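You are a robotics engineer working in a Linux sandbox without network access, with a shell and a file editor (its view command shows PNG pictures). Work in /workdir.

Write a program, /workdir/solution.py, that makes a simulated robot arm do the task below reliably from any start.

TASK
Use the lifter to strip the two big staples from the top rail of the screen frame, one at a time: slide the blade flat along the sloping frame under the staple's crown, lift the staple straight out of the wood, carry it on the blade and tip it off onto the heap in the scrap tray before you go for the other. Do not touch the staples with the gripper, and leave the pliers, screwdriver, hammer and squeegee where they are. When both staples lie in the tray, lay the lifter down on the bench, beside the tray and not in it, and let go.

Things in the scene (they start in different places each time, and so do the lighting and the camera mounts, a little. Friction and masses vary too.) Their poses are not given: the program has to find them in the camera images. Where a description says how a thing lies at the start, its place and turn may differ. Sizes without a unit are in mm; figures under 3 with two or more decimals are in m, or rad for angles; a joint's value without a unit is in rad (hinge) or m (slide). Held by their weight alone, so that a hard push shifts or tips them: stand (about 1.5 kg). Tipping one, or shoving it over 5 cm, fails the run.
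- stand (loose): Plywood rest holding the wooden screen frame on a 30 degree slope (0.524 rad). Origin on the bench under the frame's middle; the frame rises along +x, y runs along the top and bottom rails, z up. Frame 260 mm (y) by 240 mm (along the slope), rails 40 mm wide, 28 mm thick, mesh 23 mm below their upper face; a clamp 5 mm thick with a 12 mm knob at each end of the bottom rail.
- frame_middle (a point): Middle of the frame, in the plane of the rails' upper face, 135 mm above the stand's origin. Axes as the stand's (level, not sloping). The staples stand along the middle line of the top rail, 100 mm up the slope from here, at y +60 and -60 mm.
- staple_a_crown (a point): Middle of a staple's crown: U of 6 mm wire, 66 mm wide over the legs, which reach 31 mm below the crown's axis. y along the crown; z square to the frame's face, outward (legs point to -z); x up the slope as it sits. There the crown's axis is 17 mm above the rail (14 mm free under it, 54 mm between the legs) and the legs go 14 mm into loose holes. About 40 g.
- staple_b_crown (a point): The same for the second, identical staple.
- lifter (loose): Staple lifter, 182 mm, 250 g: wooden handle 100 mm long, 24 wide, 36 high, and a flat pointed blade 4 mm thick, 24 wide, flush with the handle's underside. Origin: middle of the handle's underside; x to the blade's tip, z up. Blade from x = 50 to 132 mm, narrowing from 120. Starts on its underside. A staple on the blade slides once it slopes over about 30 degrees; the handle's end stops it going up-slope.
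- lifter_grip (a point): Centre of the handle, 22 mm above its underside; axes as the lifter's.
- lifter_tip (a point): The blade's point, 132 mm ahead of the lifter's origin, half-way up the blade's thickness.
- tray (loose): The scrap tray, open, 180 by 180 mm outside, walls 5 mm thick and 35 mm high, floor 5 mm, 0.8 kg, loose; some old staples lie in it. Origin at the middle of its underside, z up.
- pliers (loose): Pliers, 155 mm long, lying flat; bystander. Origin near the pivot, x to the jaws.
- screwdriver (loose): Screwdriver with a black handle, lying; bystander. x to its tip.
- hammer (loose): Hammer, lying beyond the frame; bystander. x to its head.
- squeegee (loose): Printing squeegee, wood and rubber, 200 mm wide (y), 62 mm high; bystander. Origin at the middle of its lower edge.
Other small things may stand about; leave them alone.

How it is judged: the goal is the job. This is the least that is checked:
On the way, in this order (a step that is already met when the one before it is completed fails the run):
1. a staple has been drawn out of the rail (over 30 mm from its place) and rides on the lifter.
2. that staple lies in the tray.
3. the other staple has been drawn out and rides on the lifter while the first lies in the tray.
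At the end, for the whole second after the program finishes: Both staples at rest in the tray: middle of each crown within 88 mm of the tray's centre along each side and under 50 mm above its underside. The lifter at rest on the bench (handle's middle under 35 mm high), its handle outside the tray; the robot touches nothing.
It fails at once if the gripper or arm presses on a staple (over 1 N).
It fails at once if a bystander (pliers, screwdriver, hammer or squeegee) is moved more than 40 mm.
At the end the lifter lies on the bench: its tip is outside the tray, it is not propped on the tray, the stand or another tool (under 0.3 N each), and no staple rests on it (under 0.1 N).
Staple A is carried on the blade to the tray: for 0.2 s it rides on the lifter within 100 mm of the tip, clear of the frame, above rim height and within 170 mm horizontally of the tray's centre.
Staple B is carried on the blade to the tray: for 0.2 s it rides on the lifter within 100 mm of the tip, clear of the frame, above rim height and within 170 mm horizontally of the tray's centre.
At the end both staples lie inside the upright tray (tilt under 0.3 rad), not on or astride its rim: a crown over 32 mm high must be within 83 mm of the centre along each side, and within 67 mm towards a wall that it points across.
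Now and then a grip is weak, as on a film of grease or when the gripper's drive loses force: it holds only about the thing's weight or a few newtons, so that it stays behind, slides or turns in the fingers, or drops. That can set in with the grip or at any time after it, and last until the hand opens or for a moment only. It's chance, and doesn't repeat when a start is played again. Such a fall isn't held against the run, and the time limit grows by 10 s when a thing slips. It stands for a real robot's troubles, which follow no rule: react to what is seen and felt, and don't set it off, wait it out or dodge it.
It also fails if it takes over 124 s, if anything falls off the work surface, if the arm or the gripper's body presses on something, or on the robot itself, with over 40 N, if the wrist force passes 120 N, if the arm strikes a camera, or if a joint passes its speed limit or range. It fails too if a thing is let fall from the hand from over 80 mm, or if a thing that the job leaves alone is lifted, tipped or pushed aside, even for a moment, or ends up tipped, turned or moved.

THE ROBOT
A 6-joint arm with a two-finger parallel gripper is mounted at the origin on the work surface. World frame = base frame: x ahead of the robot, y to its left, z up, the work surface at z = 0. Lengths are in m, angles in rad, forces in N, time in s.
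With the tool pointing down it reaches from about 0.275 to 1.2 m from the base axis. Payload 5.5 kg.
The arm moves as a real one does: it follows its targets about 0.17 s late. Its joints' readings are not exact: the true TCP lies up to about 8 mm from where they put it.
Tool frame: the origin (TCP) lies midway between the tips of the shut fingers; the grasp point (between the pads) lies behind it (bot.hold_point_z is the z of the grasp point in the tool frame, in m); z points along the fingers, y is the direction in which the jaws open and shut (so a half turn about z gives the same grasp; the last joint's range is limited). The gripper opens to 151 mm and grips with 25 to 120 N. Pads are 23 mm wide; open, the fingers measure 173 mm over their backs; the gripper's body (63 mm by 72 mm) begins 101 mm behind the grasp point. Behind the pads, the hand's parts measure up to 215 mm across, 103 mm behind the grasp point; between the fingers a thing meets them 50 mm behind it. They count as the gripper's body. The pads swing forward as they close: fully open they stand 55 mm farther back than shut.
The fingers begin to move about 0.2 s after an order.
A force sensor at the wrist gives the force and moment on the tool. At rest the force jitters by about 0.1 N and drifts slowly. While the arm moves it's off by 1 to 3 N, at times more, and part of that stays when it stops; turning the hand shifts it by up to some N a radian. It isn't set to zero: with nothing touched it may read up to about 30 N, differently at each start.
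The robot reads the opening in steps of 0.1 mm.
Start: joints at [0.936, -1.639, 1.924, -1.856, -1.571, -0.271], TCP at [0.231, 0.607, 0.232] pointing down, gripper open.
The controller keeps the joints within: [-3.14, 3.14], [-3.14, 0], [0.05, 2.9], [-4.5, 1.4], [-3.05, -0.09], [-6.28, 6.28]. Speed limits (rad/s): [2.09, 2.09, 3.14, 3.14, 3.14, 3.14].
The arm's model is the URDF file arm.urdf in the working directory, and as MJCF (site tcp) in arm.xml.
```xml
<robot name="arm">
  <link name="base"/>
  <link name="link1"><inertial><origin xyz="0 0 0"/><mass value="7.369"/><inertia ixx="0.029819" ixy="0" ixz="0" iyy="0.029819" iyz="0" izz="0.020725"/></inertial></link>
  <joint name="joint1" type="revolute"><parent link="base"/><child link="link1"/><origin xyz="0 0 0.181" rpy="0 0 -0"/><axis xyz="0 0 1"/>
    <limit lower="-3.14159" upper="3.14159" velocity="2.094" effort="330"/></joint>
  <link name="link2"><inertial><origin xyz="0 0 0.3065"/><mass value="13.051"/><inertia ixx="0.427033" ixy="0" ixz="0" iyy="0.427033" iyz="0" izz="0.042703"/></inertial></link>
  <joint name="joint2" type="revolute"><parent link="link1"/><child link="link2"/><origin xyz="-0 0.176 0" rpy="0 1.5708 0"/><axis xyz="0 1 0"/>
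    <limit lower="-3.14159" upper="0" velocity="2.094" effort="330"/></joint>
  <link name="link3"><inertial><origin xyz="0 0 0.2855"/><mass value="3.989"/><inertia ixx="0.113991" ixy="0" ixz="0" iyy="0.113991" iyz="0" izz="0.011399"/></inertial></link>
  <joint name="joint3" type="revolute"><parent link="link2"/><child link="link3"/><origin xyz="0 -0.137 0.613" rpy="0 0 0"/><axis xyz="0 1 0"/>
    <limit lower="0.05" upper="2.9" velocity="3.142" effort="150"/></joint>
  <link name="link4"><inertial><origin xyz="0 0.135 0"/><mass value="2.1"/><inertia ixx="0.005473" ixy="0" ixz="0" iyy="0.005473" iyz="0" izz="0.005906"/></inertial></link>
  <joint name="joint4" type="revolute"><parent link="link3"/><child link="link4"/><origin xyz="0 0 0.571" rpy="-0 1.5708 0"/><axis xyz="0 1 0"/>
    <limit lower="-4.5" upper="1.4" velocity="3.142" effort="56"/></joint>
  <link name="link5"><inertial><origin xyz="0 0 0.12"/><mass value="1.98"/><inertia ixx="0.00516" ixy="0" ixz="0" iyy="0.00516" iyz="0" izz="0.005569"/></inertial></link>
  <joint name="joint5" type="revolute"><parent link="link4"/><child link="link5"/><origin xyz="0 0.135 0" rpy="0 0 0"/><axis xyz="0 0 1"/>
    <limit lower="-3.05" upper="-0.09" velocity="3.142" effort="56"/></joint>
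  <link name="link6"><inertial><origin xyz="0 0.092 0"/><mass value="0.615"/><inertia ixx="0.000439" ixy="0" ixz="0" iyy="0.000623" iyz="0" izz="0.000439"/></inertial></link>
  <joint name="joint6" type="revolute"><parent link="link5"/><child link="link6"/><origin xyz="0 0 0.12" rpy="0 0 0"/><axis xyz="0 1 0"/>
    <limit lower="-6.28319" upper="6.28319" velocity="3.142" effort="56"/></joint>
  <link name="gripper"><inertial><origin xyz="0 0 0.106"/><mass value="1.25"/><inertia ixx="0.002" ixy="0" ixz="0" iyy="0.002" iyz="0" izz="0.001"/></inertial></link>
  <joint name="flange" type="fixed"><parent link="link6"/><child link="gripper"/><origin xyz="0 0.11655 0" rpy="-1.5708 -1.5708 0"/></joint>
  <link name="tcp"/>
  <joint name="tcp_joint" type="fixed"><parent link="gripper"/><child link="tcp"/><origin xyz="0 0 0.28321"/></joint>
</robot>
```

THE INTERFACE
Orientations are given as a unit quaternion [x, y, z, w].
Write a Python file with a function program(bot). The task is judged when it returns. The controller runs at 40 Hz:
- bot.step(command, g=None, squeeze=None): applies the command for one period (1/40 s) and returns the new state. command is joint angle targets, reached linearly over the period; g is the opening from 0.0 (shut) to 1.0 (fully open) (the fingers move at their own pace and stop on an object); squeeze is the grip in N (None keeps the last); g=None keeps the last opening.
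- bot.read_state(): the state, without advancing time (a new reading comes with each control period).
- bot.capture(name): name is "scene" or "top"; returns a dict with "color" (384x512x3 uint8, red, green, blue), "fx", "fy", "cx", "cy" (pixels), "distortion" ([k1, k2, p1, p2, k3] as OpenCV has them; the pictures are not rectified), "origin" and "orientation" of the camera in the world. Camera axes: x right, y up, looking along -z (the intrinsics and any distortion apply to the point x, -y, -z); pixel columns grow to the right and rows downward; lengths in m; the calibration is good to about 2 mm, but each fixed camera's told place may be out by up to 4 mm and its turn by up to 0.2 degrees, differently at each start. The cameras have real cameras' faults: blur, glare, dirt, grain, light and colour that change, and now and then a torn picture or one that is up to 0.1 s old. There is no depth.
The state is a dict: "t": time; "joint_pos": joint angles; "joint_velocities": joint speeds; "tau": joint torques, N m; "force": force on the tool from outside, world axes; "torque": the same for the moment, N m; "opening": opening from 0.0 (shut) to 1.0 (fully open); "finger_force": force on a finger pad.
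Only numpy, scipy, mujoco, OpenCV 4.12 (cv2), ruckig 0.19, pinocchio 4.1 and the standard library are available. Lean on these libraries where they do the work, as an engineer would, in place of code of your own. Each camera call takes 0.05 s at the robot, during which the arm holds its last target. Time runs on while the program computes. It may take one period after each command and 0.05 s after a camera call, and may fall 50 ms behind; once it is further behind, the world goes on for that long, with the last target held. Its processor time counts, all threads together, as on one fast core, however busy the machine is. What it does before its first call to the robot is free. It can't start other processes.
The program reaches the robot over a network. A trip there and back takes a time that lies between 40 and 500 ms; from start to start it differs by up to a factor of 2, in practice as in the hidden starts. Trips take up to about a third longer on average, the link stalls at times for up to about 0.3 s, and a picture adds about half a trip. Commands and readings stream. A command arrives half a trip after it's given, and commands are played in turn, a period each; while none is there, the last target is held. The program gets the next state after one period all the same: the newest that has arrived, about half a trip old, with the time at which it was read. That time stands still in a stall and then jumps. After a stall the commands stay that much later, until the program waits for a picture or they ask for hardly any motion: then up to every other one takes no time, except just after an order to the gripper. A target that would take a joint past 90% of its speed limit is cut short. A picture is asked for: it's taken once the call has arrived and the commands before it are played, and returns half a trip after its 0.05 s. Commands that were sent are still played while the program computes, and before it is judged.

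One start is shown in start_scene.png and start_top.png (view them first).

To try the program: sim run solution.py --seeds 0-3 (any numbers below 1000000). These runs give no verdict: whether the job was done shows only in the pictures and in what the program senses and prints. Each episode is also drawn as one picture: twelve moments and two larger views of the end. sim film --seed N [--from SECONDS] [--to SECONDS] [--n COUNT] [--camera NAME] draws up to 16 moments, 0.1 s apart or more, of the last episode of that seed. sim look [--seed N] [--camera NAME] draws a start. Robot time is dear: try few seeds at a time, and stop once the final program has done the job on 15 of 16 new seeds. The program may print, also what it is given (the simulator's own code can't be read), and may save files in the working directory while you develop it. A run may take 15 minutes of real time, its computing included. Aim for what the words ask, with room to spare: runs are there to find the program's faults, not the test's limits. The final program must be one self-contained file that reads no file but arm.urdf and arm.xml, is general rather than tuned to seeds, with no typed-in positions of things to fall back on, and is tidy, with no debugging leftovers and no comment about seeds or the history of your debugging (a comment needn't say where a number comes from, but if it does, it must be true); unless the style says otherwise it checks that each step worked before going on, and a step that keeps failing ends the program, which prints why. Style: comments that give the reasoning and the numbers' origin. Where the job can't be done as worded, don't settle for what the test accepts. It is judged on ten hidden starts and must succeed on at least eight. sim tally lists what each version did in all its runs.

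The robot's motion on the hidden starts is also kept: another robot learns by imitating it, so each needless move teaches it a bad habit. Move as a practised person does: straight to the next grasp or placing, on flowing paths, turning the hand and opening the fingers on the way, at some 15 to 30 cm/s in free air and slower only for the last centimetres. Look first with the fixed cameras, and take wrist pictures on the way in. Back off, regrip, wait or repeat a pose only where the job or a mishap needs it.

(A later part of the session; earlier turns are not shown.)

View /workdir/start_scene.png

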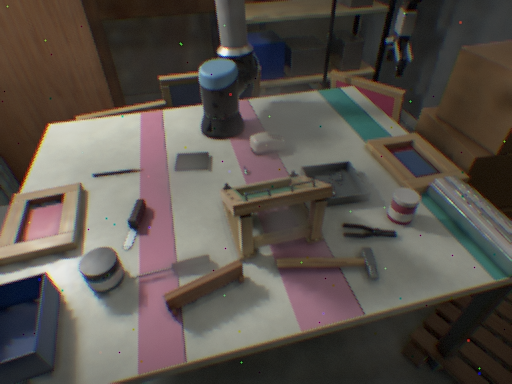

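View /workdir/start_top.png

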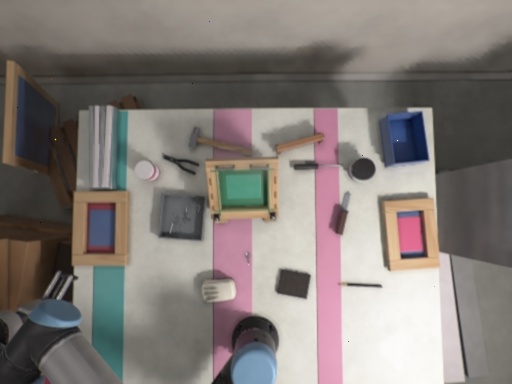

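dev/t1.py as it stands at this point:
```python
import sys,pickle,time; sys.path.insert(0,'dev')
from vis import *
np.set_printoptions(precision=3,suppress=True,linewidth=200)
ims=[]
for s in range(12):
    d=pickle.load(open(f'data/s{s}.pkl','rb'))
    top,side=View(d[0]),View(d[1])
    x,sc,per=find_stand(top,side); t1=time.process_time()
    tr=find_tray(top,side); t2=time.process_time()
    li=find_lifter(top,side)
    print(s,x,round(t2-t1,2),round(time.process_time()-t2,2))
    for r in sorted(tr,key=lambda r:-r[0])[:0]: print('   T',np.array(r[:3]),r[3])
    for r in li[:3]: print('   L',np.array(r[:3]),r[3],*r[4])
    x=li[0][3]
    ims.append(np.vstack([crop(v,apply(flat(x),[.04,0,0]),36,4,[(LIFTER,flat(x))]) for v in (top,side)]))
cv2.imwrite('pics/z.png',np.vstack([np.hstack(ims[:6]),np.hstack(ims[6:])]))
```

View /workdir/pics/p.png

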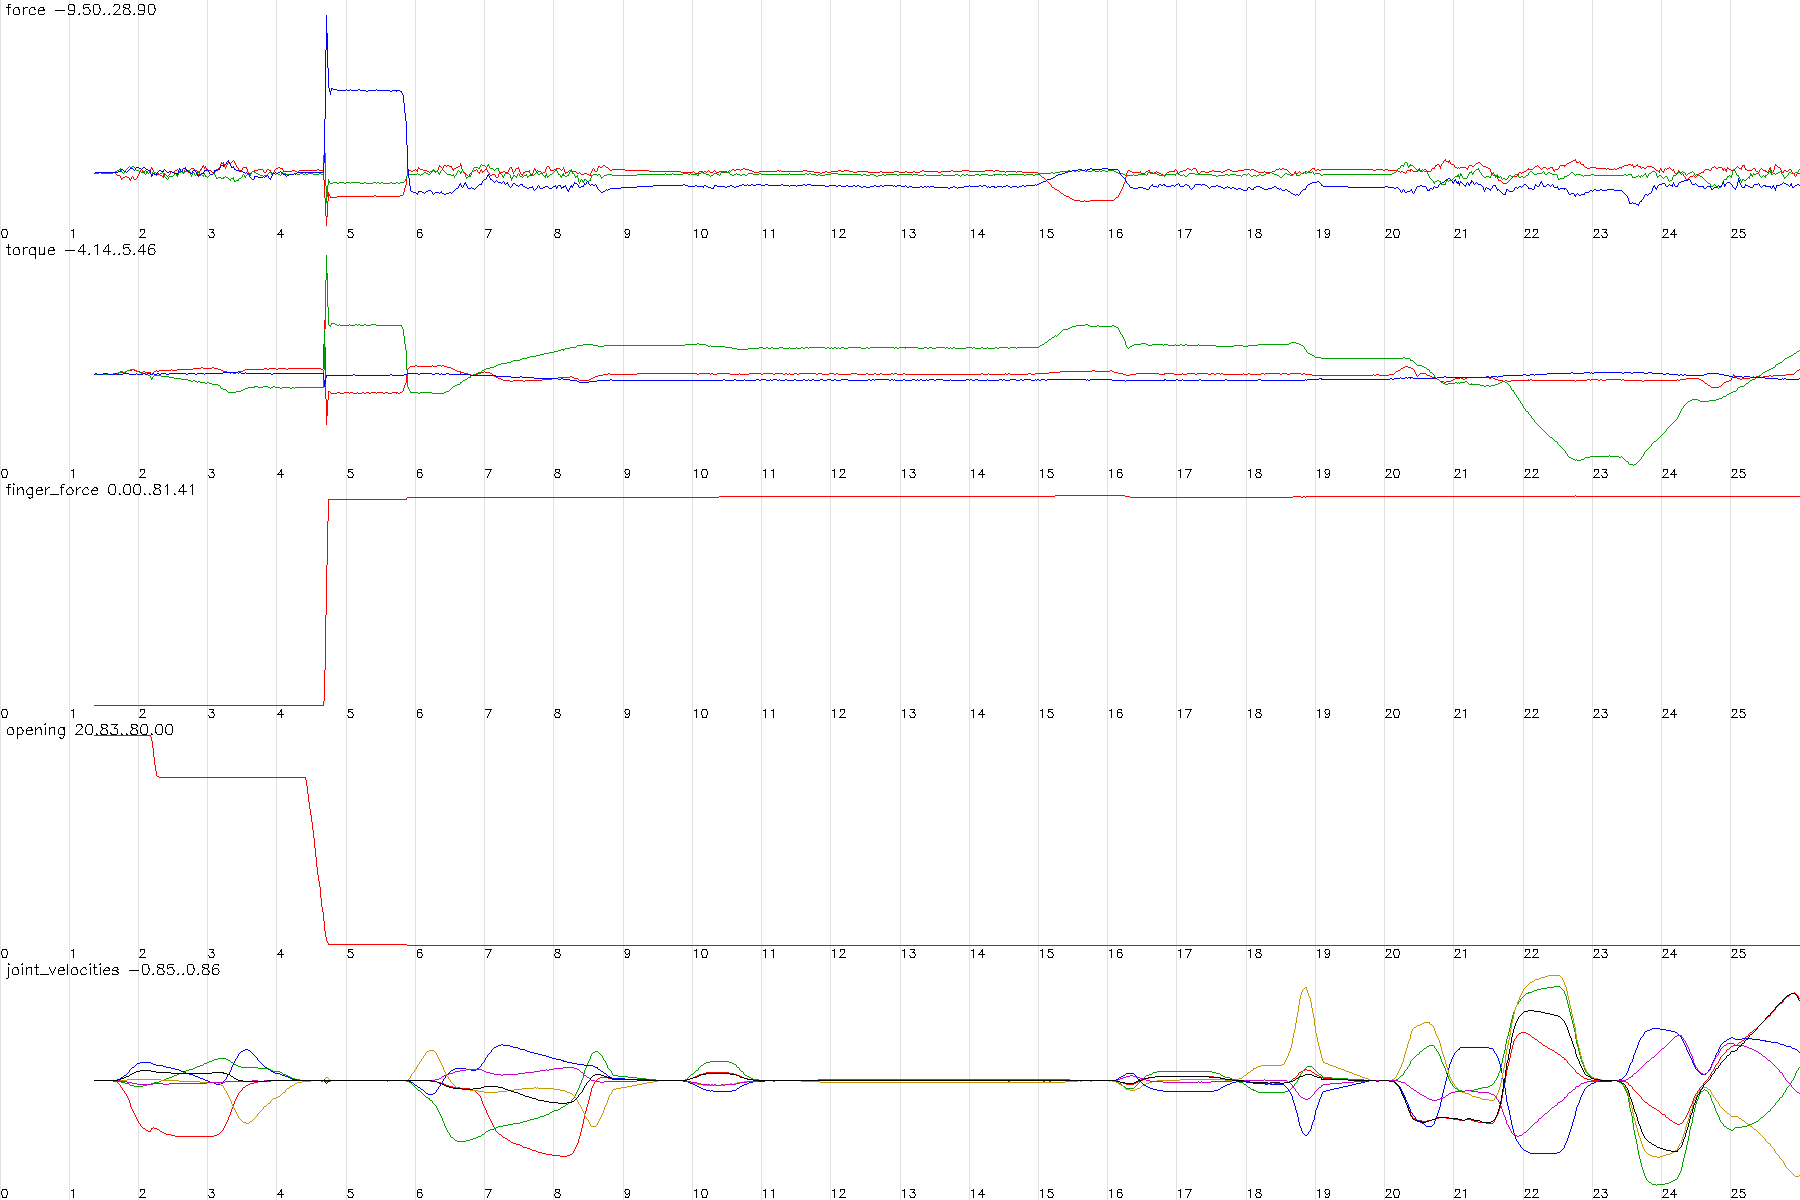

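```bash
cd /workdir; cat > dev/t4.py <<'E'
import pickle,cv2,numpy as np
for s in range(12):
    d=pickle.load(open(f'data/s{s}.pkl','rb'))
    for n in ('top','scene'):
        I=[cv2.GaussianBlur(c['color'].astype(np.float32).mean(2),(0,0),1) for c in d if c['name']==n]
        I=[i/i.mean() for i in I]; M=np.median(I,0)
        print(s,n,[ (round(float(np.abs(i-M).mean(1).max()),3), np.round(cv2.phaseCorrelate(i[100:300],M[100:300])[0],2).tolist()) for i in I])
E
python dev/t4.py
```

```text
0 top [(0.0, [-0.0, -0.0]), (0.001, [0.0, 0.0]), (0.001, [-0.0, -0.0]), (0.0, [-0.0, -0.0])]
0 scene [(0.173, [0.01, -0.03]), (0.092, [-0.04, -0.0]), (0.104, [-0.0, -0.02]), (0.068, [-0.02, 0.0])]
1 top [(0.001, [0.0, 0.0]), (0.001, [0.0, 0.0]), (0.001, [-0.0, 0.0]), (0.001, [-0.0, 0.0])]
1 scene [(0.028, [-0.0, 0.01]), (0.027, [-0.01, 0.0]), (0.052, [0.0, 0.0]), (0.058, [0.0, 0.0])]
2 top [(0.037, [-0.03, -0.02]), (0.017, [0.01, 0.0]), (0.039, [0.01, -0.0])]
2 scene [(0.027, [-0.0, 0.0]), (0.011, [-0.0, -0.0]), (0.028, [-0.01, 0.0])]
3 top [(0.005, [-0.01, 0.01]), (0.003, [-0.01, 0.01]), (0.006, [-0.01, 0.01])]
3 scene [(0.026, [-0.0, -0.0]), (0.009, [0.0, 0.0]), (0.027, [-0.0, 0.0])]
4 top [(0.054, [0.01, -0.0]), (0.074, [-0.0, 0.0]), (0.078, [0.01, 0.01])]
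4 scene [(0.006, [0.0, 0.0]), (0.147, [-0.0, 0.0]), (0.006, [0.0, -0.0])]
5 top [(0.0, [0.0, 0.0]), (0.0, [-0.0, 0.0]), (0.001, [0.0, 0.0])]
5 scene [(0.039, [-0.0, 0.01]), (0.033, [-0.01, 0.0]), (0.028, [0.01, 0.0])]
6 top [(0.061, [0.01, -0.01]), (0.053, [-0.02, -0.01]), (0.069, [-0.0, 0.0])]
6 scene [(0.008, [0.01, -0.0]), (0.008, [-0.0, 0.0]), (0.009, [-0.01, 0.01])]
7 top [(0.012, [-0.0, -0.0]), (0.01, [0.0, 0.0]), (0.011, [0.0, 0.0])]
7 scene [(0.004, [0.0, -0.01]), (0.003, [-0.0, 0.0]), (0.02, [0.01, -0.01])]
8 top [(0.167, [0.01, 0.01]), (0.066, [0.0, 0.0]), (0.066, [0.01, 0.0])]
8 scene [(0.001, [0.0, -0.01]), (0.001, [0.0, -0.01]), (0.001, [0.01, -0.0])]
9 top [(0.017, [-0.01, 0.0]), (0.019, [0.02, -0.02]), (0.015, [-0.01, -0.02])]
9 scene [(0.005, [-0.0, 0.0]), (0.005, [0.01, 0.0]), (0.005, [0.0, 0.01])]
10 top [(0.004, [-0.01, 0.0]), (0.002, [-0.01, -0.0]), (0.003, [-0.01, -0.01])]
10 scene [(0.004, [-0.01, -0.0]), (0.004, [0.0, -0.01]), (0.004, [-0.0, -0.0])]
11 top [(0.245, [0.05, -0.07]), (0.033, [-0.0, 0.0]), (0.042, [0.01, 0.0])]
11 scene [(0.003, [-0.01, 0.01]), (0.002, [-0.01, 0.01]), (0.003, [-0.0, 0.0])]
```

```bash
cd /workdir; python - <<'E'
import pickle,cv2,numpy as np
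rows=[]
for s,n in ((11,'top'),(4,'scene'),(8,'top')):
    d=pickle.load(open(f'data/s{s}.pkl','rb'))
    rows.append(np.hstack([c['color'][...,::-1] for c in d if c['name']==n][:3]))
cv2.imwrite('pics/z.png',np.vstack(rows))
E
```

View /workdir/pics/z.png

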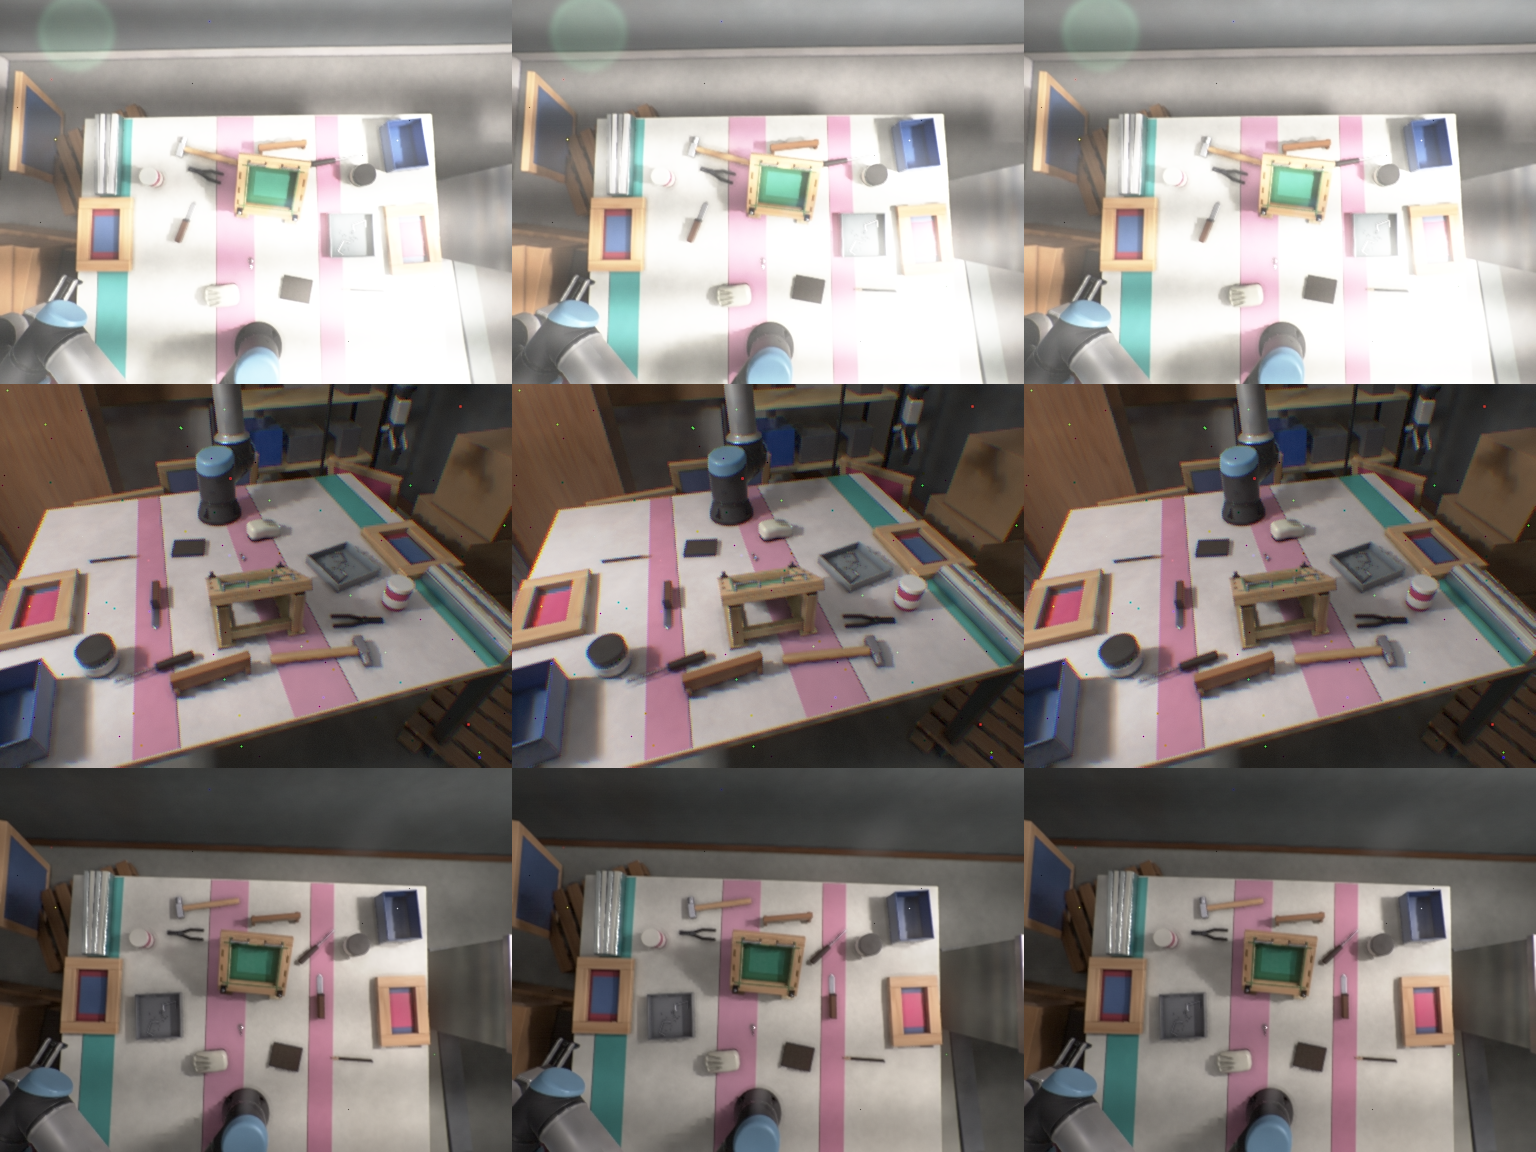

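```bash
cd /workdir; cat > solution.py <<'E'
"""Strip two staples from a screen frame with a lifter and tip them into the scrap tray."""
from collections import deque

import cv2
import mujoco
import numpy as np
from scipy.spatial.transform import Rotation

cv2.setNumThreads(1)

# ---------------------------------------------------------------- geometry


def pose(p=(0, 0, 0), yaw=0.0, pitch=0.0, roll=0.0):
    """4x4 transform, or a stack of them if the arguments are arrays. Pitch > 0 dips the x axis."""
    p = np.asarray(p, float)
    T = np.zeros(np.broadcast(p[..., 0], yaw, pitch, roll).shape + (4, 4))
    cy, sy, cp, sp, cr, sr = (f(a) for a in (yaw, pitch, roll) for f in (np.cos, np.sin))
    T[..., 0, 0], T[..., 0, 1], T[..., 0, 2] = cy * cp, cy * sp * sr - sy * cr, cy * sp * cr + sy * sr
    T[..., 1, 0], T[..., 1, 1], T[..., 1, 2] = sy * cp, sy * sp * sr + cy * cr, sy * sp * cr - cy * sr
    T[..., 2, 0], T[..., 2, 1], T[..., 2, 2] = -sp, cp * sr, cp * cr
    T[..., :3, 3] = p
    T[..., 3, 3] = 1
    return T


def coords(T):
    """x, y, z, yaw, pitch, roll of a transform."""
    return np.r_[T[:3, 3], Rotation.from_matrix(T[:3, :3]).as_euler("ZYX")]


def flat(X):
    """Pose(s) on the bench from x, y, yaw."""
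    X = np.asarray(X, float)
    return pose(X * [1, 1, 0], X[..., 2])


def raised(T, dz):
    return pose((0, 0, dz)) @ T


def apply(T, pts):
    pts = np.asarray(pts, float)
    shift = T[..., None, :3, 3] if pts.ndim > 1 else T[..., :3, 3]
    return pts @ np.swapaxes(T[..., :3, :3], -1, -2) + shift


def wrap(a):
    return (a + np.pi) % (2 * np.pi) - np.pi


def ramp(x, a, b):
    return np.clip((x - a) / (b - a), 0, 1)


def lattice(*axes):
    """All combinations of the values along each axis, one per row."""
    return np.stack(np.meshgrid(*axes, indexing="ij"), -1).reshape(-1, len(axes))


def span(half, step):
    n = round(half / step)
    return np.arange(-n, n + 1) * step


def gap(pts, T, hx, hy):
    """Distance in plan from points to a rectangle at pose T."""
    p = apply(np.linalg.inv(T), pts)
    return np.hypot(np.maximum(abs(p[..., 0]) - hx, 0), np.maximum(abs(p[..., 1]) - hy, 0))


def loop(corners):
    c = np.array(corners, float)
    return np.stack([c, np.roll(c, -1, 0)], 1)


def rect(hx, hy, z):
    return loop([(hx, hy, z), (-hx, hy, z), (-hx, -hy, z), (hx, -hy, z)])


def box(hx, hy, z0, z1):
    low, high = rect(hx, hy, z0), rect(hx, hy, z1)
    return np.vstack([low, high, np.stack([low[:, 0], high[:, 0]], 1)])


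def walls(hx, hy, width, z0, floor, z1):
    """Solids (low corner, high corner) of four walls round a floor."""
    return [((hx - width, -hy, z0), (hx, hy, z1)), ((-hx, -hy, z0), (width - hx, hy, z1)),
            ((-hx, hy - width, z0), (hx, hy, z1)), ((-hx, -hy, z0), (hx, width - hy, z1)),
            ((-hx, -hy, z0), (hx, hy, floor))]


# ---------------------------------------------------------------- the things (sizes from the task)

SLOPE = 0.524
FACE = pose((0, 0, 0.135), pitch=-SLOPE)  # in the stand's axes: x up the slope, z out of the rails
STAND_HALF = (0.125, 0.13)                # footprint of the sloping frame
STAPLE_X, STAPLE_Y, CROWN_Z = 0.100, 0.060, 0.017
TRAY_HALF = (0.09, 0.09)
TIP = pose((0.132, 0, 0))                 # in the lifter's axes: the blade's point, on its underside

# A model is its edges and the solids that can hide them.
FRAME = (np.vstack([box(0.12, 0.13, -0.028, 0), rect(0.08, 0.09, 0), rect(0.08, 0.09, -0.023)]),
         walls(0.12, 0.13, 0.04, -0.028, -0.023, 0))
TRAY = (np.vstack([box(0.09, 0.09, 0, 0.035), rect(0.085, 0.085, 0.005)]),
        walls(0.09, 0.09, 0.005, 0, 0.005, 0.035))
HANDLE = (box(0.05, 0.012, 0, 0.036), [((-0.05, -0.012, 0), (0.05, 0.012, 0.036))])
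BLADE = (loop([(0.05, -0.012, 0.003), (0.12, -0.012, 0.003), (0.132, 0, 0.003),
               (0.12, 0.012, 0.003), (0.05, 0.012, 0.003)])[:4], HANDLE[1])
IN_HANDLE = lattice(span(0.042, 0.014), (-0.006, 0.006), (0.007, 0.018, 0.03))
PAST_HANDLE = np.vstack([lattice((-0.066, -0.076), (-0.005, 0.005), [0.03]),
                         lattice((0.08, 0.095, 0.11), (-0.005, 0.005), [0.004])])
# Rough bulk of the shut fingers, the gripper and the wrist, in the tool's axes.
HAND = [((-0.013, 0.012, -0.05), (0.013, 0.024, 0)), ((-0.013, -0.024, -0.05), (0.013, -0.012, 0)),
        ((-0.016, -0.055, -0.13), (0.016, 0.055, -0.05)), ((-0.038, -0.04, -0.25), (0.038, 0.04, -0.12)),
        ((-0.055, -0.055, -0.46), (0.055, 0.055, -0.25))]

# ---------------------------------------------------------------- seeing

BENCH = ((0.2, 1.0), (-0.62, 0.62))  # x and y range of the work surface that is searched


def plan(step, z):
    """A grid of points over the bench at height z."""
    x, y = (np.arange(*r, step) for r in BENCH)
    return lattice(x, y, [z]).reshape(len(x), len(y), 3)


class View:
    """One picture with its camera. Colours are scaled so that the bare bench is white (1, 1, 1)."""

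    def __init__(self, shot, shift=0.0):
        self.axes = Rotation.from_quat(shot["orientation"]).as_matrix() * [1, -1, -1]
        self.eye = np.array(shot["origin"], float)
        self.focal = np.array([shot["fx"], shot["fy"]])
        self.centre = np.array([shot["cx"], shot["cy"]]) + shift
        self.distortion = shot["distortion"]
        raw = np.ascontiguousarray(shot["color"])
        median = cv2.medianBlur(raw, 3)
        stuck = cv2.absdiff(raw, median) > 70  # hot and dead pixels
        self.img = cv2.GaussianBlur(np.where(stuck, median, raw).astype(np.float32), (0, 0), 0.6)
        bench = self.at(plan(0.025, 0)).reshape(-1, 3)
        self.img /= np.median(bench[bench.sum(1) >= np.median(bench.sum(1))], 0).astype(np.float32)
        # How much a pixel looks like the handle: dark, reddish, and not bluish as the pink stripes are.
        r, g, b = cv2.split(np.log(cv2.GaussianBlur(self.img, (0, 0), 0.7) + 0.03))
        dark = -np.log(self.img[..., 0] + 0.03)
        self.brown = (0.3 + 0.7 * ramp(r - g, 0.03, 0.14)) * ramp(g - b, -0.13, -0.03) * ramp(dark, 0.1, 0.5)
        self.green = g - r

    def project(self, pts):
        q = (pts - self.eye) @ self.axes
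        x, y = q[..., 0] / q[..., 2], q[..., 1] / q[..., 2]
        k1, k2, p1, p2, k3 = self.distortion
        r2 = x * x + y * y
        k = 1 + r2 * (k1 + r2 * (k2 + r2 * k3))
        return np.stack([x * k + 2 * p1 * x * y + p2 * (r2 + 2 * x * x),
                         y * k + 2 * p2 * x * y + p1 * (r2 + 2 * y * y)], -1) * self.focal + self.centre

    def sample(self, uv, img=None):
        img = self.img if img is None else img
        where = uv.reshape(len(uv), -1, 2).astype(np.float32)
        out = cv2.remap(img, where, None, cv2.INTER_LINEAR, borderMode=cv2.BORDER_REPLICATE)
        return out.reshape(uv.shape[:-1] + img.shape[2:])

    def at(self, pts, img=None):
        return self.sample(self.project(pts), img)

    def hidden(self, pts, T, solids):
        """Which world points lie behind one of the solids of a thing at pose T."""
        inverse = np.linalg.inv(T)
        pts = apply(inverse, pts)[:, None]
        ray = apply(inverse, self.eye) - pts + 1e-9
        solids = np.asarray(solids, float)
        t0, t1 = (solids[:, 0] + 2e-4 - pts) / ray, (solids[:, 1] - 2e-4 - pts) / ray
        enter, leave = np.minimum(t0, t1).max(-1), np.maximum(t0, t1).min(-1)
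        return ((enter < leave) & (leave > 0)).any(1)


class Outline:
    """The edges of a model near pose T that a view can see, cut into pieces of about 8 pixels."""

    def __init__(self, view, model, T, hand=None):
        edges, solids = model
        ends = view.project(apply(T, edges))
        cut = []
        for (a, b), px in zip(edges, np.linalg.norm(ends[:, 1] - ends[:, 0], axis=1)):
            if px >= 3:
                p = a + np.linspace(0.7 / px, 1 - 0.7 / px, max(1, round(px / 8)) + 1)[:, None] * (b - a)
                cut += zip(p[:-1], p[1:])
        cut = np.array(cut)
        middles = apply(T, cut.mean(1))
        hidden = view.hidden(middles, T, solids)
        if hand is not None:
            hidden |= view.hidden(middles, hand, HAND)
        self.view, self.pieces = view, cut[~hidden]

    def score(self, Ts, reach):
        """Mean contrast across the edges for each pose, between points `reach` pixels to either side.

        The root keeps one strong edge from outvoting several faint ones, and hue counts double
        because shadows change only the brightness."""
        if not len(self.pieces):
            return np.zeros(len(Ts))
        uv = self.view.project(apply(Ts, self.pieces.reshape(-1, 3))).reshape(len(Ts), -1, 2, 1, 2)
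        along = uv[:, :, 1] - uv[:, :, 0]
        length = np.linalg.norm(along, axis=-1, keepdims=True) + 1e-6
        across = along[..., ::-1] * [reach, -reach] / length
        p = uv[:, :, 0] + np.array([[0.125], [0.375], [0.625], [0.875]]) * along
        step = (self.view.sample(p + across) - self.view.sample(p - across)).mean(2)
        contrast = np.linalg.norm(2 * step - step.mean(-1, keepdims=True), axis=-1)
        return np.average(np.sqrt(contrast + 0.02), axis=1, weights=length[0, :, 0, 0])


def maximise(score, starts, spread, rounds=7, count=48):
    """Refine the best of `starts` by cross-entropy search; score(X, reach) goes from coarse to fine."""
    rng = np.random.default_rng(0)
    starts = np.atleast_2d(starts)
    x, cov = starts[np.argmax(score(starts, 1.6))], np.diag(np.square(spread))
    weights = np.log((count // 6 + 0.5) / np.arange(1, count // 6 + 1))
    weights /= weights.sum()
    for reach in np.linspace(1.6, 0.85, rounds):
        d = rng.standard_normal((count // 2, len(x))) @ np.linalg.cholesky(cov).T
        d = np.vstack([0 * x, d, -d])
        d = d[np.argsort(-score(x + d, reach))[:len(weights)]]
        x, cov = x + weights @ d, 0.2 * cov + 0.6 * (d.T * weights) @ d
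    return x, score(x[None], 0.85)[0]


def around(x, along, across, turn):
    """Poses (x, y, yaw) round x, shifted in its own axes."""
    return x + lattice(along, across, turn) @ flat(x)[:3, :3].T


def rectangles(grid, feature, half, band, yaws, count, allowed=1.0):
    """The best places (x, y, yaw) where a rectangle stands out in a plan view on all four sides."""
    step = grid[1, 0, 0] - grid[0, 0, 0]
    size = int(np.hypot(*feature.shape))
    nx, ny, nb = (max(1, round(v / step)) for v in (*half, band))
    best, best_yaw = np.zeros(feature.shape, np.float32), np.zeros(feature.shape)
    for yaw in yaws:
        R = np.array([[np.cos(yaw), np.sin(yaw)], [-np.sin(yaw), np.cos(yaw)]])
        M = np.c_[R, (np.array(feature.shape[::-1]) - 1) / 2 - R @ [size / 2, size / 2]]
        turned = cv2.warpAffine(feature, M, (size, size), flags=cv2.INTER_LINEAR | cv2.WARP_INVERSE_MAP,
                                borderMode=cv2.BORDER_REPLICATE)
        sides, k = [], nb // 2 + 1
        for axis, n, kernel in ((0, nx, (2 * ny - 1, nb | 1)), (1, ny, (nb | 1, 2 * nx - 1))):
            strip = cv2.blur(turned, kernel)
            sides += [np.roll(strip, s * (n - k), axis) - np.roll(strip, s * (n + k), axis) for s in (1, -1)]
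        score = cv2.warpAffine(np.min(sides, 0) + 0.3 * np.mean(sides, 0), M, feature.shape[::-1])
        best_yaw[score > best] = yaw
        best = np.maximum(best, score)
    best = (best * allowed).astype(np.float32)
    found = []
    for _ in range(count):
        i, j = np.unravel_index(np.argmax(best), best.shape)
        found.append(np.array([*grid[i, j, :2], best_yaw[i, j]]))
        cv2.circle(best, (int(j), int(i)), max(nx, ny), -1.0, -1)
    return found


def find_stand(top, side):
    """The stand's x, y, yaw, the fit's score, and for each camera the pixel shift that makes them agree."""
    grid = plan(0.007, 0.125)
    mesh = np.clip(top.at(grid, top.green), -0.2, 0.2)
    x = rectangles(grid, mesh, (0.07, 0.09), 0.02, np.radians(np.arange(-90, 90, 7.5)), 1)[0]

    def fit(x, columns, starts, spread):
        outlines = [Outline(v, FRAME, flat(x) @ FACE) for v in (top, side)]
        return maximise(lambda X, r: sum(o.score(flat(X[:, c]) @ FACE, r) for o, c in zip(outlines, columns)) / 2,
                        starts, spread, rounds=9, count=72)

    x, _ = fit(x, ([0, 1, 2], [0, 1, 2]), around(x, span(0.015, 0.005), span(0.01, 0.005), span(0.1, 0.05)),
               (0.004, 0.004, 0.03))
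    # Each camera's told pose is some mm off, so each gets an x and y of its own.
    apart = span(0.006, 0.002)
    own, score = fit(x, ([0, 1, 2], [3, 4, 2]), np.r_[x, x[:2]] + lattice(apart, [0], [0], apart, [0]),
                     (0.003, 0.003, 0.012, 0.003, 0.003))
    # The slanting scene camera is the poorer judge of x.
    x = np.array([0.65 * own[0] + 0.35 * own[3], (own[1] + own[4]) / 2, own[2]])
    shifts = [v.project(np.r_[p, FACE[2, 3]]) - v.project(np.r_[x[:2], FACE[2, 3]])
              for v, p in ((top, own[:2]), (side, own[3:]))]
    return x, score, shifts


def find_tray(views, stand):
    """The tray's x, y, yaw and the fit's score: a dark square away from the stand."""
    grid = plan(0.0075, 0.025)
    dark = sum(np.clip(-np.log(v.at(grid).max(-1) + 0.02), -0.2, 0.5) for v in views)
    allowed = gap(grid, flat(stand), *STAND_HALF) > 0.07
    fits = []
    for x in rectangles(grid, dark, TRAY_HALF, 0.02, np.radians(np.arange(-45, 45, 6)), 4, allowed):
        outlines = [Outline(v, TRAY, flat(x)) for v in views]
        fits.append(maximise(lambda X, r: sum(o.score(flat(X), r) for o in outlines) / 2,
                             around(x, span(0.024, 0.006), span(0.03, 0.006), span(0.08, 0.08)),
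                             (0.004, 0.004, 0.04), rounds=5))
    return max(fits, key=lambda f: f[1])


def lifter_score(views, T):
    """score(poses, reach) for a free lifter near pose T: its outline, and brown only where the handle is."""
    parts = [(v, Outline(v, HANDLE, T), Outline(v, BLADE, T)) for v in views]

    def score(Ts, reach):
        total = sum(0.55 * handle.score(Ts, reach) + 0.45 * blade.score(Ts, reach)
                    + 0.12 * v.at(apply(Ts, IN_HANDLE), v.brown).mean(1) for v, handle, blade in parts)
        return total / 2 - 0.2 * views[0].at(apply(Ts, PAST_HANDLE), views[0].brown).mean(1)
    return score


def find_lifter(views, likely):
    """Pose and score of the lifter lying on the bench; likely(points) rates places from 0 to 1."""
    grid = plan(0.004, 0.018)
    brown = sum(v.at(grid, v.brown) for v in views)
    fits = []
    for x in rectangles(grid, brown, (0.055, 0.016), 0.012, np.radians(np.arange(-90, 90, 9)), 5, likely(grid)):
        for x in (x, x + [0, 0, np.pi]):
            score = lifter_score(views, flat(x))
            x, s = maximise(lambda X, r: score(flat(X), r),
                            around(x, span(0.028, 0.007), span(0.016, 0.004), span(0.28, 0.056)),
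                            (0.004, 0.003, 0.04), rounds=6)
            fits.append((flat(x), s - 0.25 * (1 - likely(x * [1, 1, 0]))))
    return max(fits, key=lambda f: f[1])


def find_rest(top, stand, tray):
    """Pose on the emptiest bit of bench beside the tray, for laying the lifter down."""
    grid = plan(0.005, 0.0)
    r, g, b = cv2.split(np.log(cv2.GaussianBlur(top.at(grid), (0, 0), 1.0) + 0.03))
    # The painted pink stripes hardly show in the red channel; things show as its edges, or as dark or wooden.
    edges = np.hypot(*np.gradient(r))
    clutter = np.max([ramp(edges, 0.025, 0.08), ramp(-r, 0.4, 0.7), ramp(g - b, 0.1, 0.2)], 0).astype(np.float32)
    X = np.r_[tray[:2], 0] + lattice(span(0.24, 0.015), span(0.24, 0.015), span(1.5, 0.3))
    T = flat(X)
    # The lifter with a margin, and the room that the opening fingers need.
    needed = apply(T, np.vstack([lattice(np.linspace(-0.07, 0.155, 10), span(0.03, 0.02), [0]),
                                 lattice((-0.01, 0.03), (-0.055, 0.055), [0])]))
    cell = ((needed[..., 1::-1] - grid[0, 0, 1::-1]) / 0.005).astype(np.float32)
    mess = cv2.remap(cv2.blur(clutter, (4, 4)), cell, None, cv2.INTER_LINEAR, borderValue=1.0)
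    from_tray = gap(needed, flat(tray), *TRAY_HALF).min(1)
    usable = ((from_tray > 0.012) & (gap(needed, flat(stand), *STAND_HALF).min(1) > 0.03)
              & (gap(T[:, :3, 3], flat(stand), *STAND_HALF) > 0.11)  # half the hand's width
              & (np.hypot(X[:, 0], X[:, 1]) > 0.36))                 # clear of the arm's inner limit
    cost = (3 * mess.mean(1) + 0.3 * mess.max(1) + from_tray + 0.04 * abs(X[:, 2])
            + np.hypot(*(X[:, :2] - tray[:2]).T))
    return T[np.argmin(cost + 100 * ~usable)]


# ---------------------------------------------------------------- moving

DT = 1 / 40
FAST, TURN_RATE = 0.28, 1.0  # m/s and rad/s in free air


class Arm:
    """Streams straight Cartesian legs through a 0.4 s window, which rounds their starts, ends and corners."""
    WINDOW = np.hanning(18)[1:-1] / np.hanning(18).sum()

    def __init__(self, bot):
        self.bot = bot
        self.model = mujoco.MjModel.from_xml_path("arm.xml")
        self.data = mujoco.MjData(self.model)
        self.state = bot.read_state()
        self.sent = np.array(self.state["joint_pos"])
        self.orders = {}
        self.halt()

    def fk(self, q):
        self.data.qpos[:] = q
        mujoco.mj_kinematics(self.model, self.data)
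        T = pose(self.data.site("tcp").xpos)
        T[:3, :3] = self.data.site("tcp").xmat.reshape(3, 3)
        return T

    def ik(self, T, q):
        J = np.zeros((6, 6))
        for _ in range(20):
            now = self.fk(q)
            error = np.r_[T[:3, 3] - now[:3, 3], Rotation.from_matrix(T[:3, :3] @ now[:3, :3].T).as_rotvec()]
            if abs(error).max() < 2e-5:
                return q
            mujoco.mj_comPos(self.model, self.data)
            mujoco.mj_jacSite(self.model, self.data, J[:3], J[3:], self.model.site("tcp").id)
            q = q + np.linalg.solve(J.T @ J + 1e-5 * np.eye(6), J.T @ error)
        raise Failure("a pose is out of the arm's reach")

    @property
    def goal(self):
        """The TCP pose at which the legs given so far end."""
        return self.fk(self.targets[-1])

    @property
    def measured(self):
        return self.fk(self.state["joint_pos"])

    def halt(self):
        """Stop at the last command sent, dropping what is left in the window."""
        self.targets = deque([self.sent] * len(self.WINDOW), len(self.WINDOW))

    def step(self, q=None):
        self.targets.append(self.targets[-1] if q is None else q)
        self.sent = self.WINDOW @ np.array(self.targets)
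        self.state = self.bot.step(self.sent, **self.orders)
        self.orders = {}

    def move(self, point, legs, stop=None):
        """Take `point` (a pose in the tool's axes) along legs of (pose, speed). False if stop() cut in."""
        to_tool = np.linalg.inv(point)
        for T, speed in legs:
            start = coords(self.goal @ point)
            d = coords(T) - start
            d[3:] = wrap(d[3:])
            n = int(max(np.linalg.norm(d[:3]) / speed, np.linalg.norm(d[3:]) / TURN_RATE) / DT) + 1
            for x in start + np.arange(1, n + 1)[:, None] / n * d:
                self.step(self.ik(pose(x[:3], *x[3:]) @ to_tool, self.targets[-1]))
                if stop and stop():
                    return False
        return True

    def wait(self, seconds, stop=None):
        for _ in range(round(seconds / DT)):
            self.step()
            if stop and stop():
                return False
        return True

    def finish(self, extra=0.0, stop=None):
        """Let the window run out, and wait `extra` seconds more."""
        return self.wait((len(self.WINDOW) - 1) * DT + extra, stop)


class Failure(Exception):
    """The job cannot go on."""

E
cat > dev/lib.py <<'E'
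import sys,pickle,time,glob; sys.path.insert(0,'/workdir')
from solution import *
np.set_printoptions(precision=3,suppress=True,linewidth=200)
def crop(shot,view,P,half,z,items=()):
    off=np.round(view.project(np.array(P,float))).astype(int)-half
    im=cv2.getRectSubPix(np.ascontiguousarray(shot['color']),(2*half+1,2*half+1),tuple(map(float,off+half)))
    im=np.clip(im*(200/np.percentile(im,95)),0,255).astype(np.uint8)
    im=cv2.resize(im,None,fx=z,fy=z,interpolation=cv2.INTER_CUBIC)
    for m,T in items:
        for a,b in Outline(view,m,T).pieces:
            p=(view.project(apply(T,[a,b]))-off+.5)*z-.5
            cv2.line(im,tuple((p[0]*16).astype(int)),tuple((p[1]*16).astype(int)),(255,0,0),1,cv2.LINE_AA,4)
    return im[...,::-1]
def sheet(ims,n,f='pics/z.png'):
    ims=ims+[0*ims[0]]*(-len(ims)%n)
    cv2.imwrite(f,np.vstack([np.hstack(ims[i:i+n]) for i in range(0,len(ims),n)]))
E
cat > dev/t1.py <<'E'
from lib import *
ims=[]
for s in range(12):
    d=pickle.load(open(f'data/s{s}.pkl','rb'))
    for k in (2,0):
        t0=time.process_time()
        V=[View(d[k]),View(d[k+1])]; x,sc,sh=find_stand(*V); V=[View(d[k+i],sh[i]) for i in (0,1)]; t1=time.process_time()
        tr,ts=find_tray(V,x); t2=time.process_time()
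        likely=lambda p:(gap(p,flat(x),*STAND_HALF)>.02)*(gap(p,flat(tr),*TRAY_HALF)>.02)*(1-.6*ramp(p[...,0]-x[0],0,.1))
        L,ls=find_lifter(V,likely); t3=time.process_time()
        R=find_rest(V[0],x,tr)
        print(s,x,round(sc,2),np.ravel(sh).round(1),tr,round(ts,2),coords(L)[[0,1,3]],round(ls,2),coords(R)[[0,1,3]],np.diff([t0,t1,t2,t3,time.process_time()]).round(2))
    ims.append(crop(d[0],V[0],[.5,0,0],135,1.8,[(FRAME,flat(x)@FACE),(TRAY,flat(tr)),(HANDLE,L),(BLADE,L),(HANDLE,R),(BLADE,R)]))
sheet(ims,4)
E
python dev/t1.py
```

View /workdir/pics/z.png

```text
0 [0.526 0.029 0.137] 0.47 [ 0.3 -1.2 -0.3 -1.7] [ 0.439 -0.338 -0.245] 0.49 [ 0.325 -0.519  0.068] 0.51 [ 0.259 -0.308 -1.5  ] [0.16 0.1  0.34 0.1 ]
0 [0.526 0.029 0.138] 0.48 [ 0.2 -1.1 -0.4 -1.6] [ 0.439 -0.338 -0.248] 0.49 [ 0.494 -0.511 -3.115] 0.52 [ 0.259 -0.308 -1.5  ] [0.14 0.11 0.35 0.06]
1 [ 0.485  0.578 -0.196] 0.34 [-7.9 -1.1 -9.2 -0. ] [0.425 0.261 0.058] 0.39 [ 0.484 -0.007 -1.565] 0.54 [0.62  0.276 0.3  ] [0.15 0.11 0.36 0.07]
1 [ 0.486  0.579 -0.209] 0.34 [-7.7 -1.  -8.8  0.1] [0.424 0.261 0.065] 0.39 [ 0.484 -0.008 -1.562] 0.54 [0.619 0.276 0.3  ] [0.14 0.11 0.35 0.06]
2 [ 0.62  -0.06  -0.211] 0.51 [ 0.4 -0.6  0.3 -1.1] [ 0.49  -0.332 -0.064] 0.41 [0.464 0.319 0.085] 0.61 [ 0.325 -0.272  1.2  ] [0.14 0.1  0.34 0.05]
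2 [ 0.62  -0.06  -0.209] 0.51 [ 0.4 -0.6  0.2 -1.2] [ 0.489 -0.332 -0.058] 0.42 [0.464 0.319 0.087] 0.61 [ 0.324 -0.272  1.2  ] [0.13 0.1  0.33 0.06]
3 [ 0.611 -0.043 -0.009] 0.51 [ 0.7  0.1  1.  -0. ] [ 0.441  0.366 -0.178] 0.45 [ 0.42  -0.308  0.413] 0.57 [ 0.261  0.441 -1.5  ] [0.13 0.11 0.32 0.06]
3 [ 0.611 -0.044 -0.008] 0.51 [ 0.7  0.1  1.  -0.1] [ 0.441  0.366 -0.176] 0.45 [ 0.42  -0.308  0.413] 0.57 [ 0.261  0.441 -1.5  ] [0.13 0.1  0.34 0.05]
4 [ 0.597  0.    -0.036] 0.5 [ 0.6 -0.3  0.5 -0.6] [0.481 0.351 0.224] 0.45 [ 0.461 -0.283 -0.058] 0.58 [ 0.301  0.366 -1.2  ] [0.13 0.11 0.35 0.1 ]
4 [ 0.597  0.    -0.036] 0.49 [ 0.6 -0.3  0.6 -0.6] [0.481 0.351 0.223] 0.45 [ 0.46  -0.283 -0.06 ] 0.57 [ 0.301  0.366 -1.2  ] [0.14 0.11 0.35 0.06]
5 [ 0.567  0.035 -0.116] 0.54 [-0.1  0.2  0.   0.3] [ 0.486 -0.261 -0.127] 0.49 [0.465 0.306 0.464] 0.71 [ 0.291 -0.306 -1.2  ] [0.14 0.1  0.33 0.06]
5 [ 0.567  0.035 -0.116] 0.54 [-0.1  0.2  0.   0.4] [ 0.486 -0.261 -0.139] 0.49 [0.466 0.306 0.469] 0.71 [ 0.291 -0.306 -1.2  ] [0.13 0.1  0.33 0.05]
6 [0.591 0.033 0.07 ] 0.5 [0.4 0.2 0.6 0.2] [ 0.402 -0.321 -0.102] 0.45 [0.401 0.365 0.29 ] 0.6 [ 0.357 -0.096  1.5  ] [0.13 0.11 0.34 0.06]
6 [0.591 0.033 0.072] 0.5 [0.4 0.2 0.6 0.2] [ 0.402 -0.321 -0.094] 0.45 [0.402 0.365 0.302] 0.6 [ 0.357 -0.096  1.5  ] [0.15 0.12 0.37 0.07]
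7 [0.607 0.023 0.001] 0.49 [ 0.7 -0.4  0.5 -0.8] [0.457 0.359 0.156] 0.45 [ 0.476 -0.284  0.017] 0.62 [ 0.277  0.359 -1.2  ] [0.15 0.12 0.36 0.07]
7 [0.607 0.023 0.003] 0.49 [ 0.7 -0.3  0.6 -0.7] [0.456 0.359 0.155] 0.45 [ 0.476 -0.284  0.017] 0.62 [ 0.276  0.359 -1.2  ] [0.15 0.12 0.36 0.07]
8 [ 0.586 -0.018 -0.074] 0.48 [0.6 0.2 0.9 0.2] [0.381 0.355 0.063] 0.45 [ 0.432 -0.294  0.01 ] 0.66 [ 0.561  0.43  -0.9  ] [0.13 0.11 0.34 0.07]
8 [ 0.586 -0.018 -0.074] 0.48 [0.6 0.2 0.9 0.2] [0.382 0.349 0.066] 0.45 [ 0.432 -0.294  0.01 ] 0.65 [ 0.562  0.394 -1.2  ] [0.13 0.11 0.36 0.07]
9 [0.611 0.003 0.119] 0.54 [ 0.2 -0.7 -0.1 -1.1] [ 0.378 -0.327  0.086] 0.53 [0.42  0.384 0.269] 0.64 [ 0.543 -0.282 -1.5  ] [0.15 0.13 0.37 0.09]
9 [0.611 0.003 0.121] 0.54 [ 0.2 -0.6 -0.1 -1.1] [ 0.38  -0.354  0.093] 0.55 [0.42  0.384 0.276] 0.64 [ 0.56  -0.384  1.2  ] [0.14 0.11 0.32 0.06]
10 [ 0.553 -0.033  0.063] 0.51 [0.6 0.2 0.9 0.1] [0.455 0.322 0.085] 0.45 [ 0.478 -0.313  0.351] 0.62 [0.275 0.337 1.5  ] [0.13 0.11 0.36 0.06]
10 [ 0.553 -0.033  0.063] 0.51 [0.6 0.2 0.9 0.1] [0.455 0.322 0.088] 0.45 [ 0.478 -0.313  0.352] 0.62 [0.275 0.337 1.5  ] [0.13 0.1  0.34 0.06]
11 [ 0.616 -0.054 -0.135] 0.51 [-0.1  0.3  0.   0.6] [ 0.438 -0.386  0.005] 0.47 [ 0.457  0.306 -0.361] 0.62 [ 0.303 -0.536  0.   ] [0.14 0.12 0.34 0.06]
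11 [ 0.617 -0.054 -0.139] 0.51 [-0.1  0.2  0.   0.4] [ 0.438 -0.385  0.001] 0.47 [ 0.457  0.306 -0.362] 0.61 [ 0.498 -0.55   0.   ] [0.13 0.1  0.32 0.06]
```

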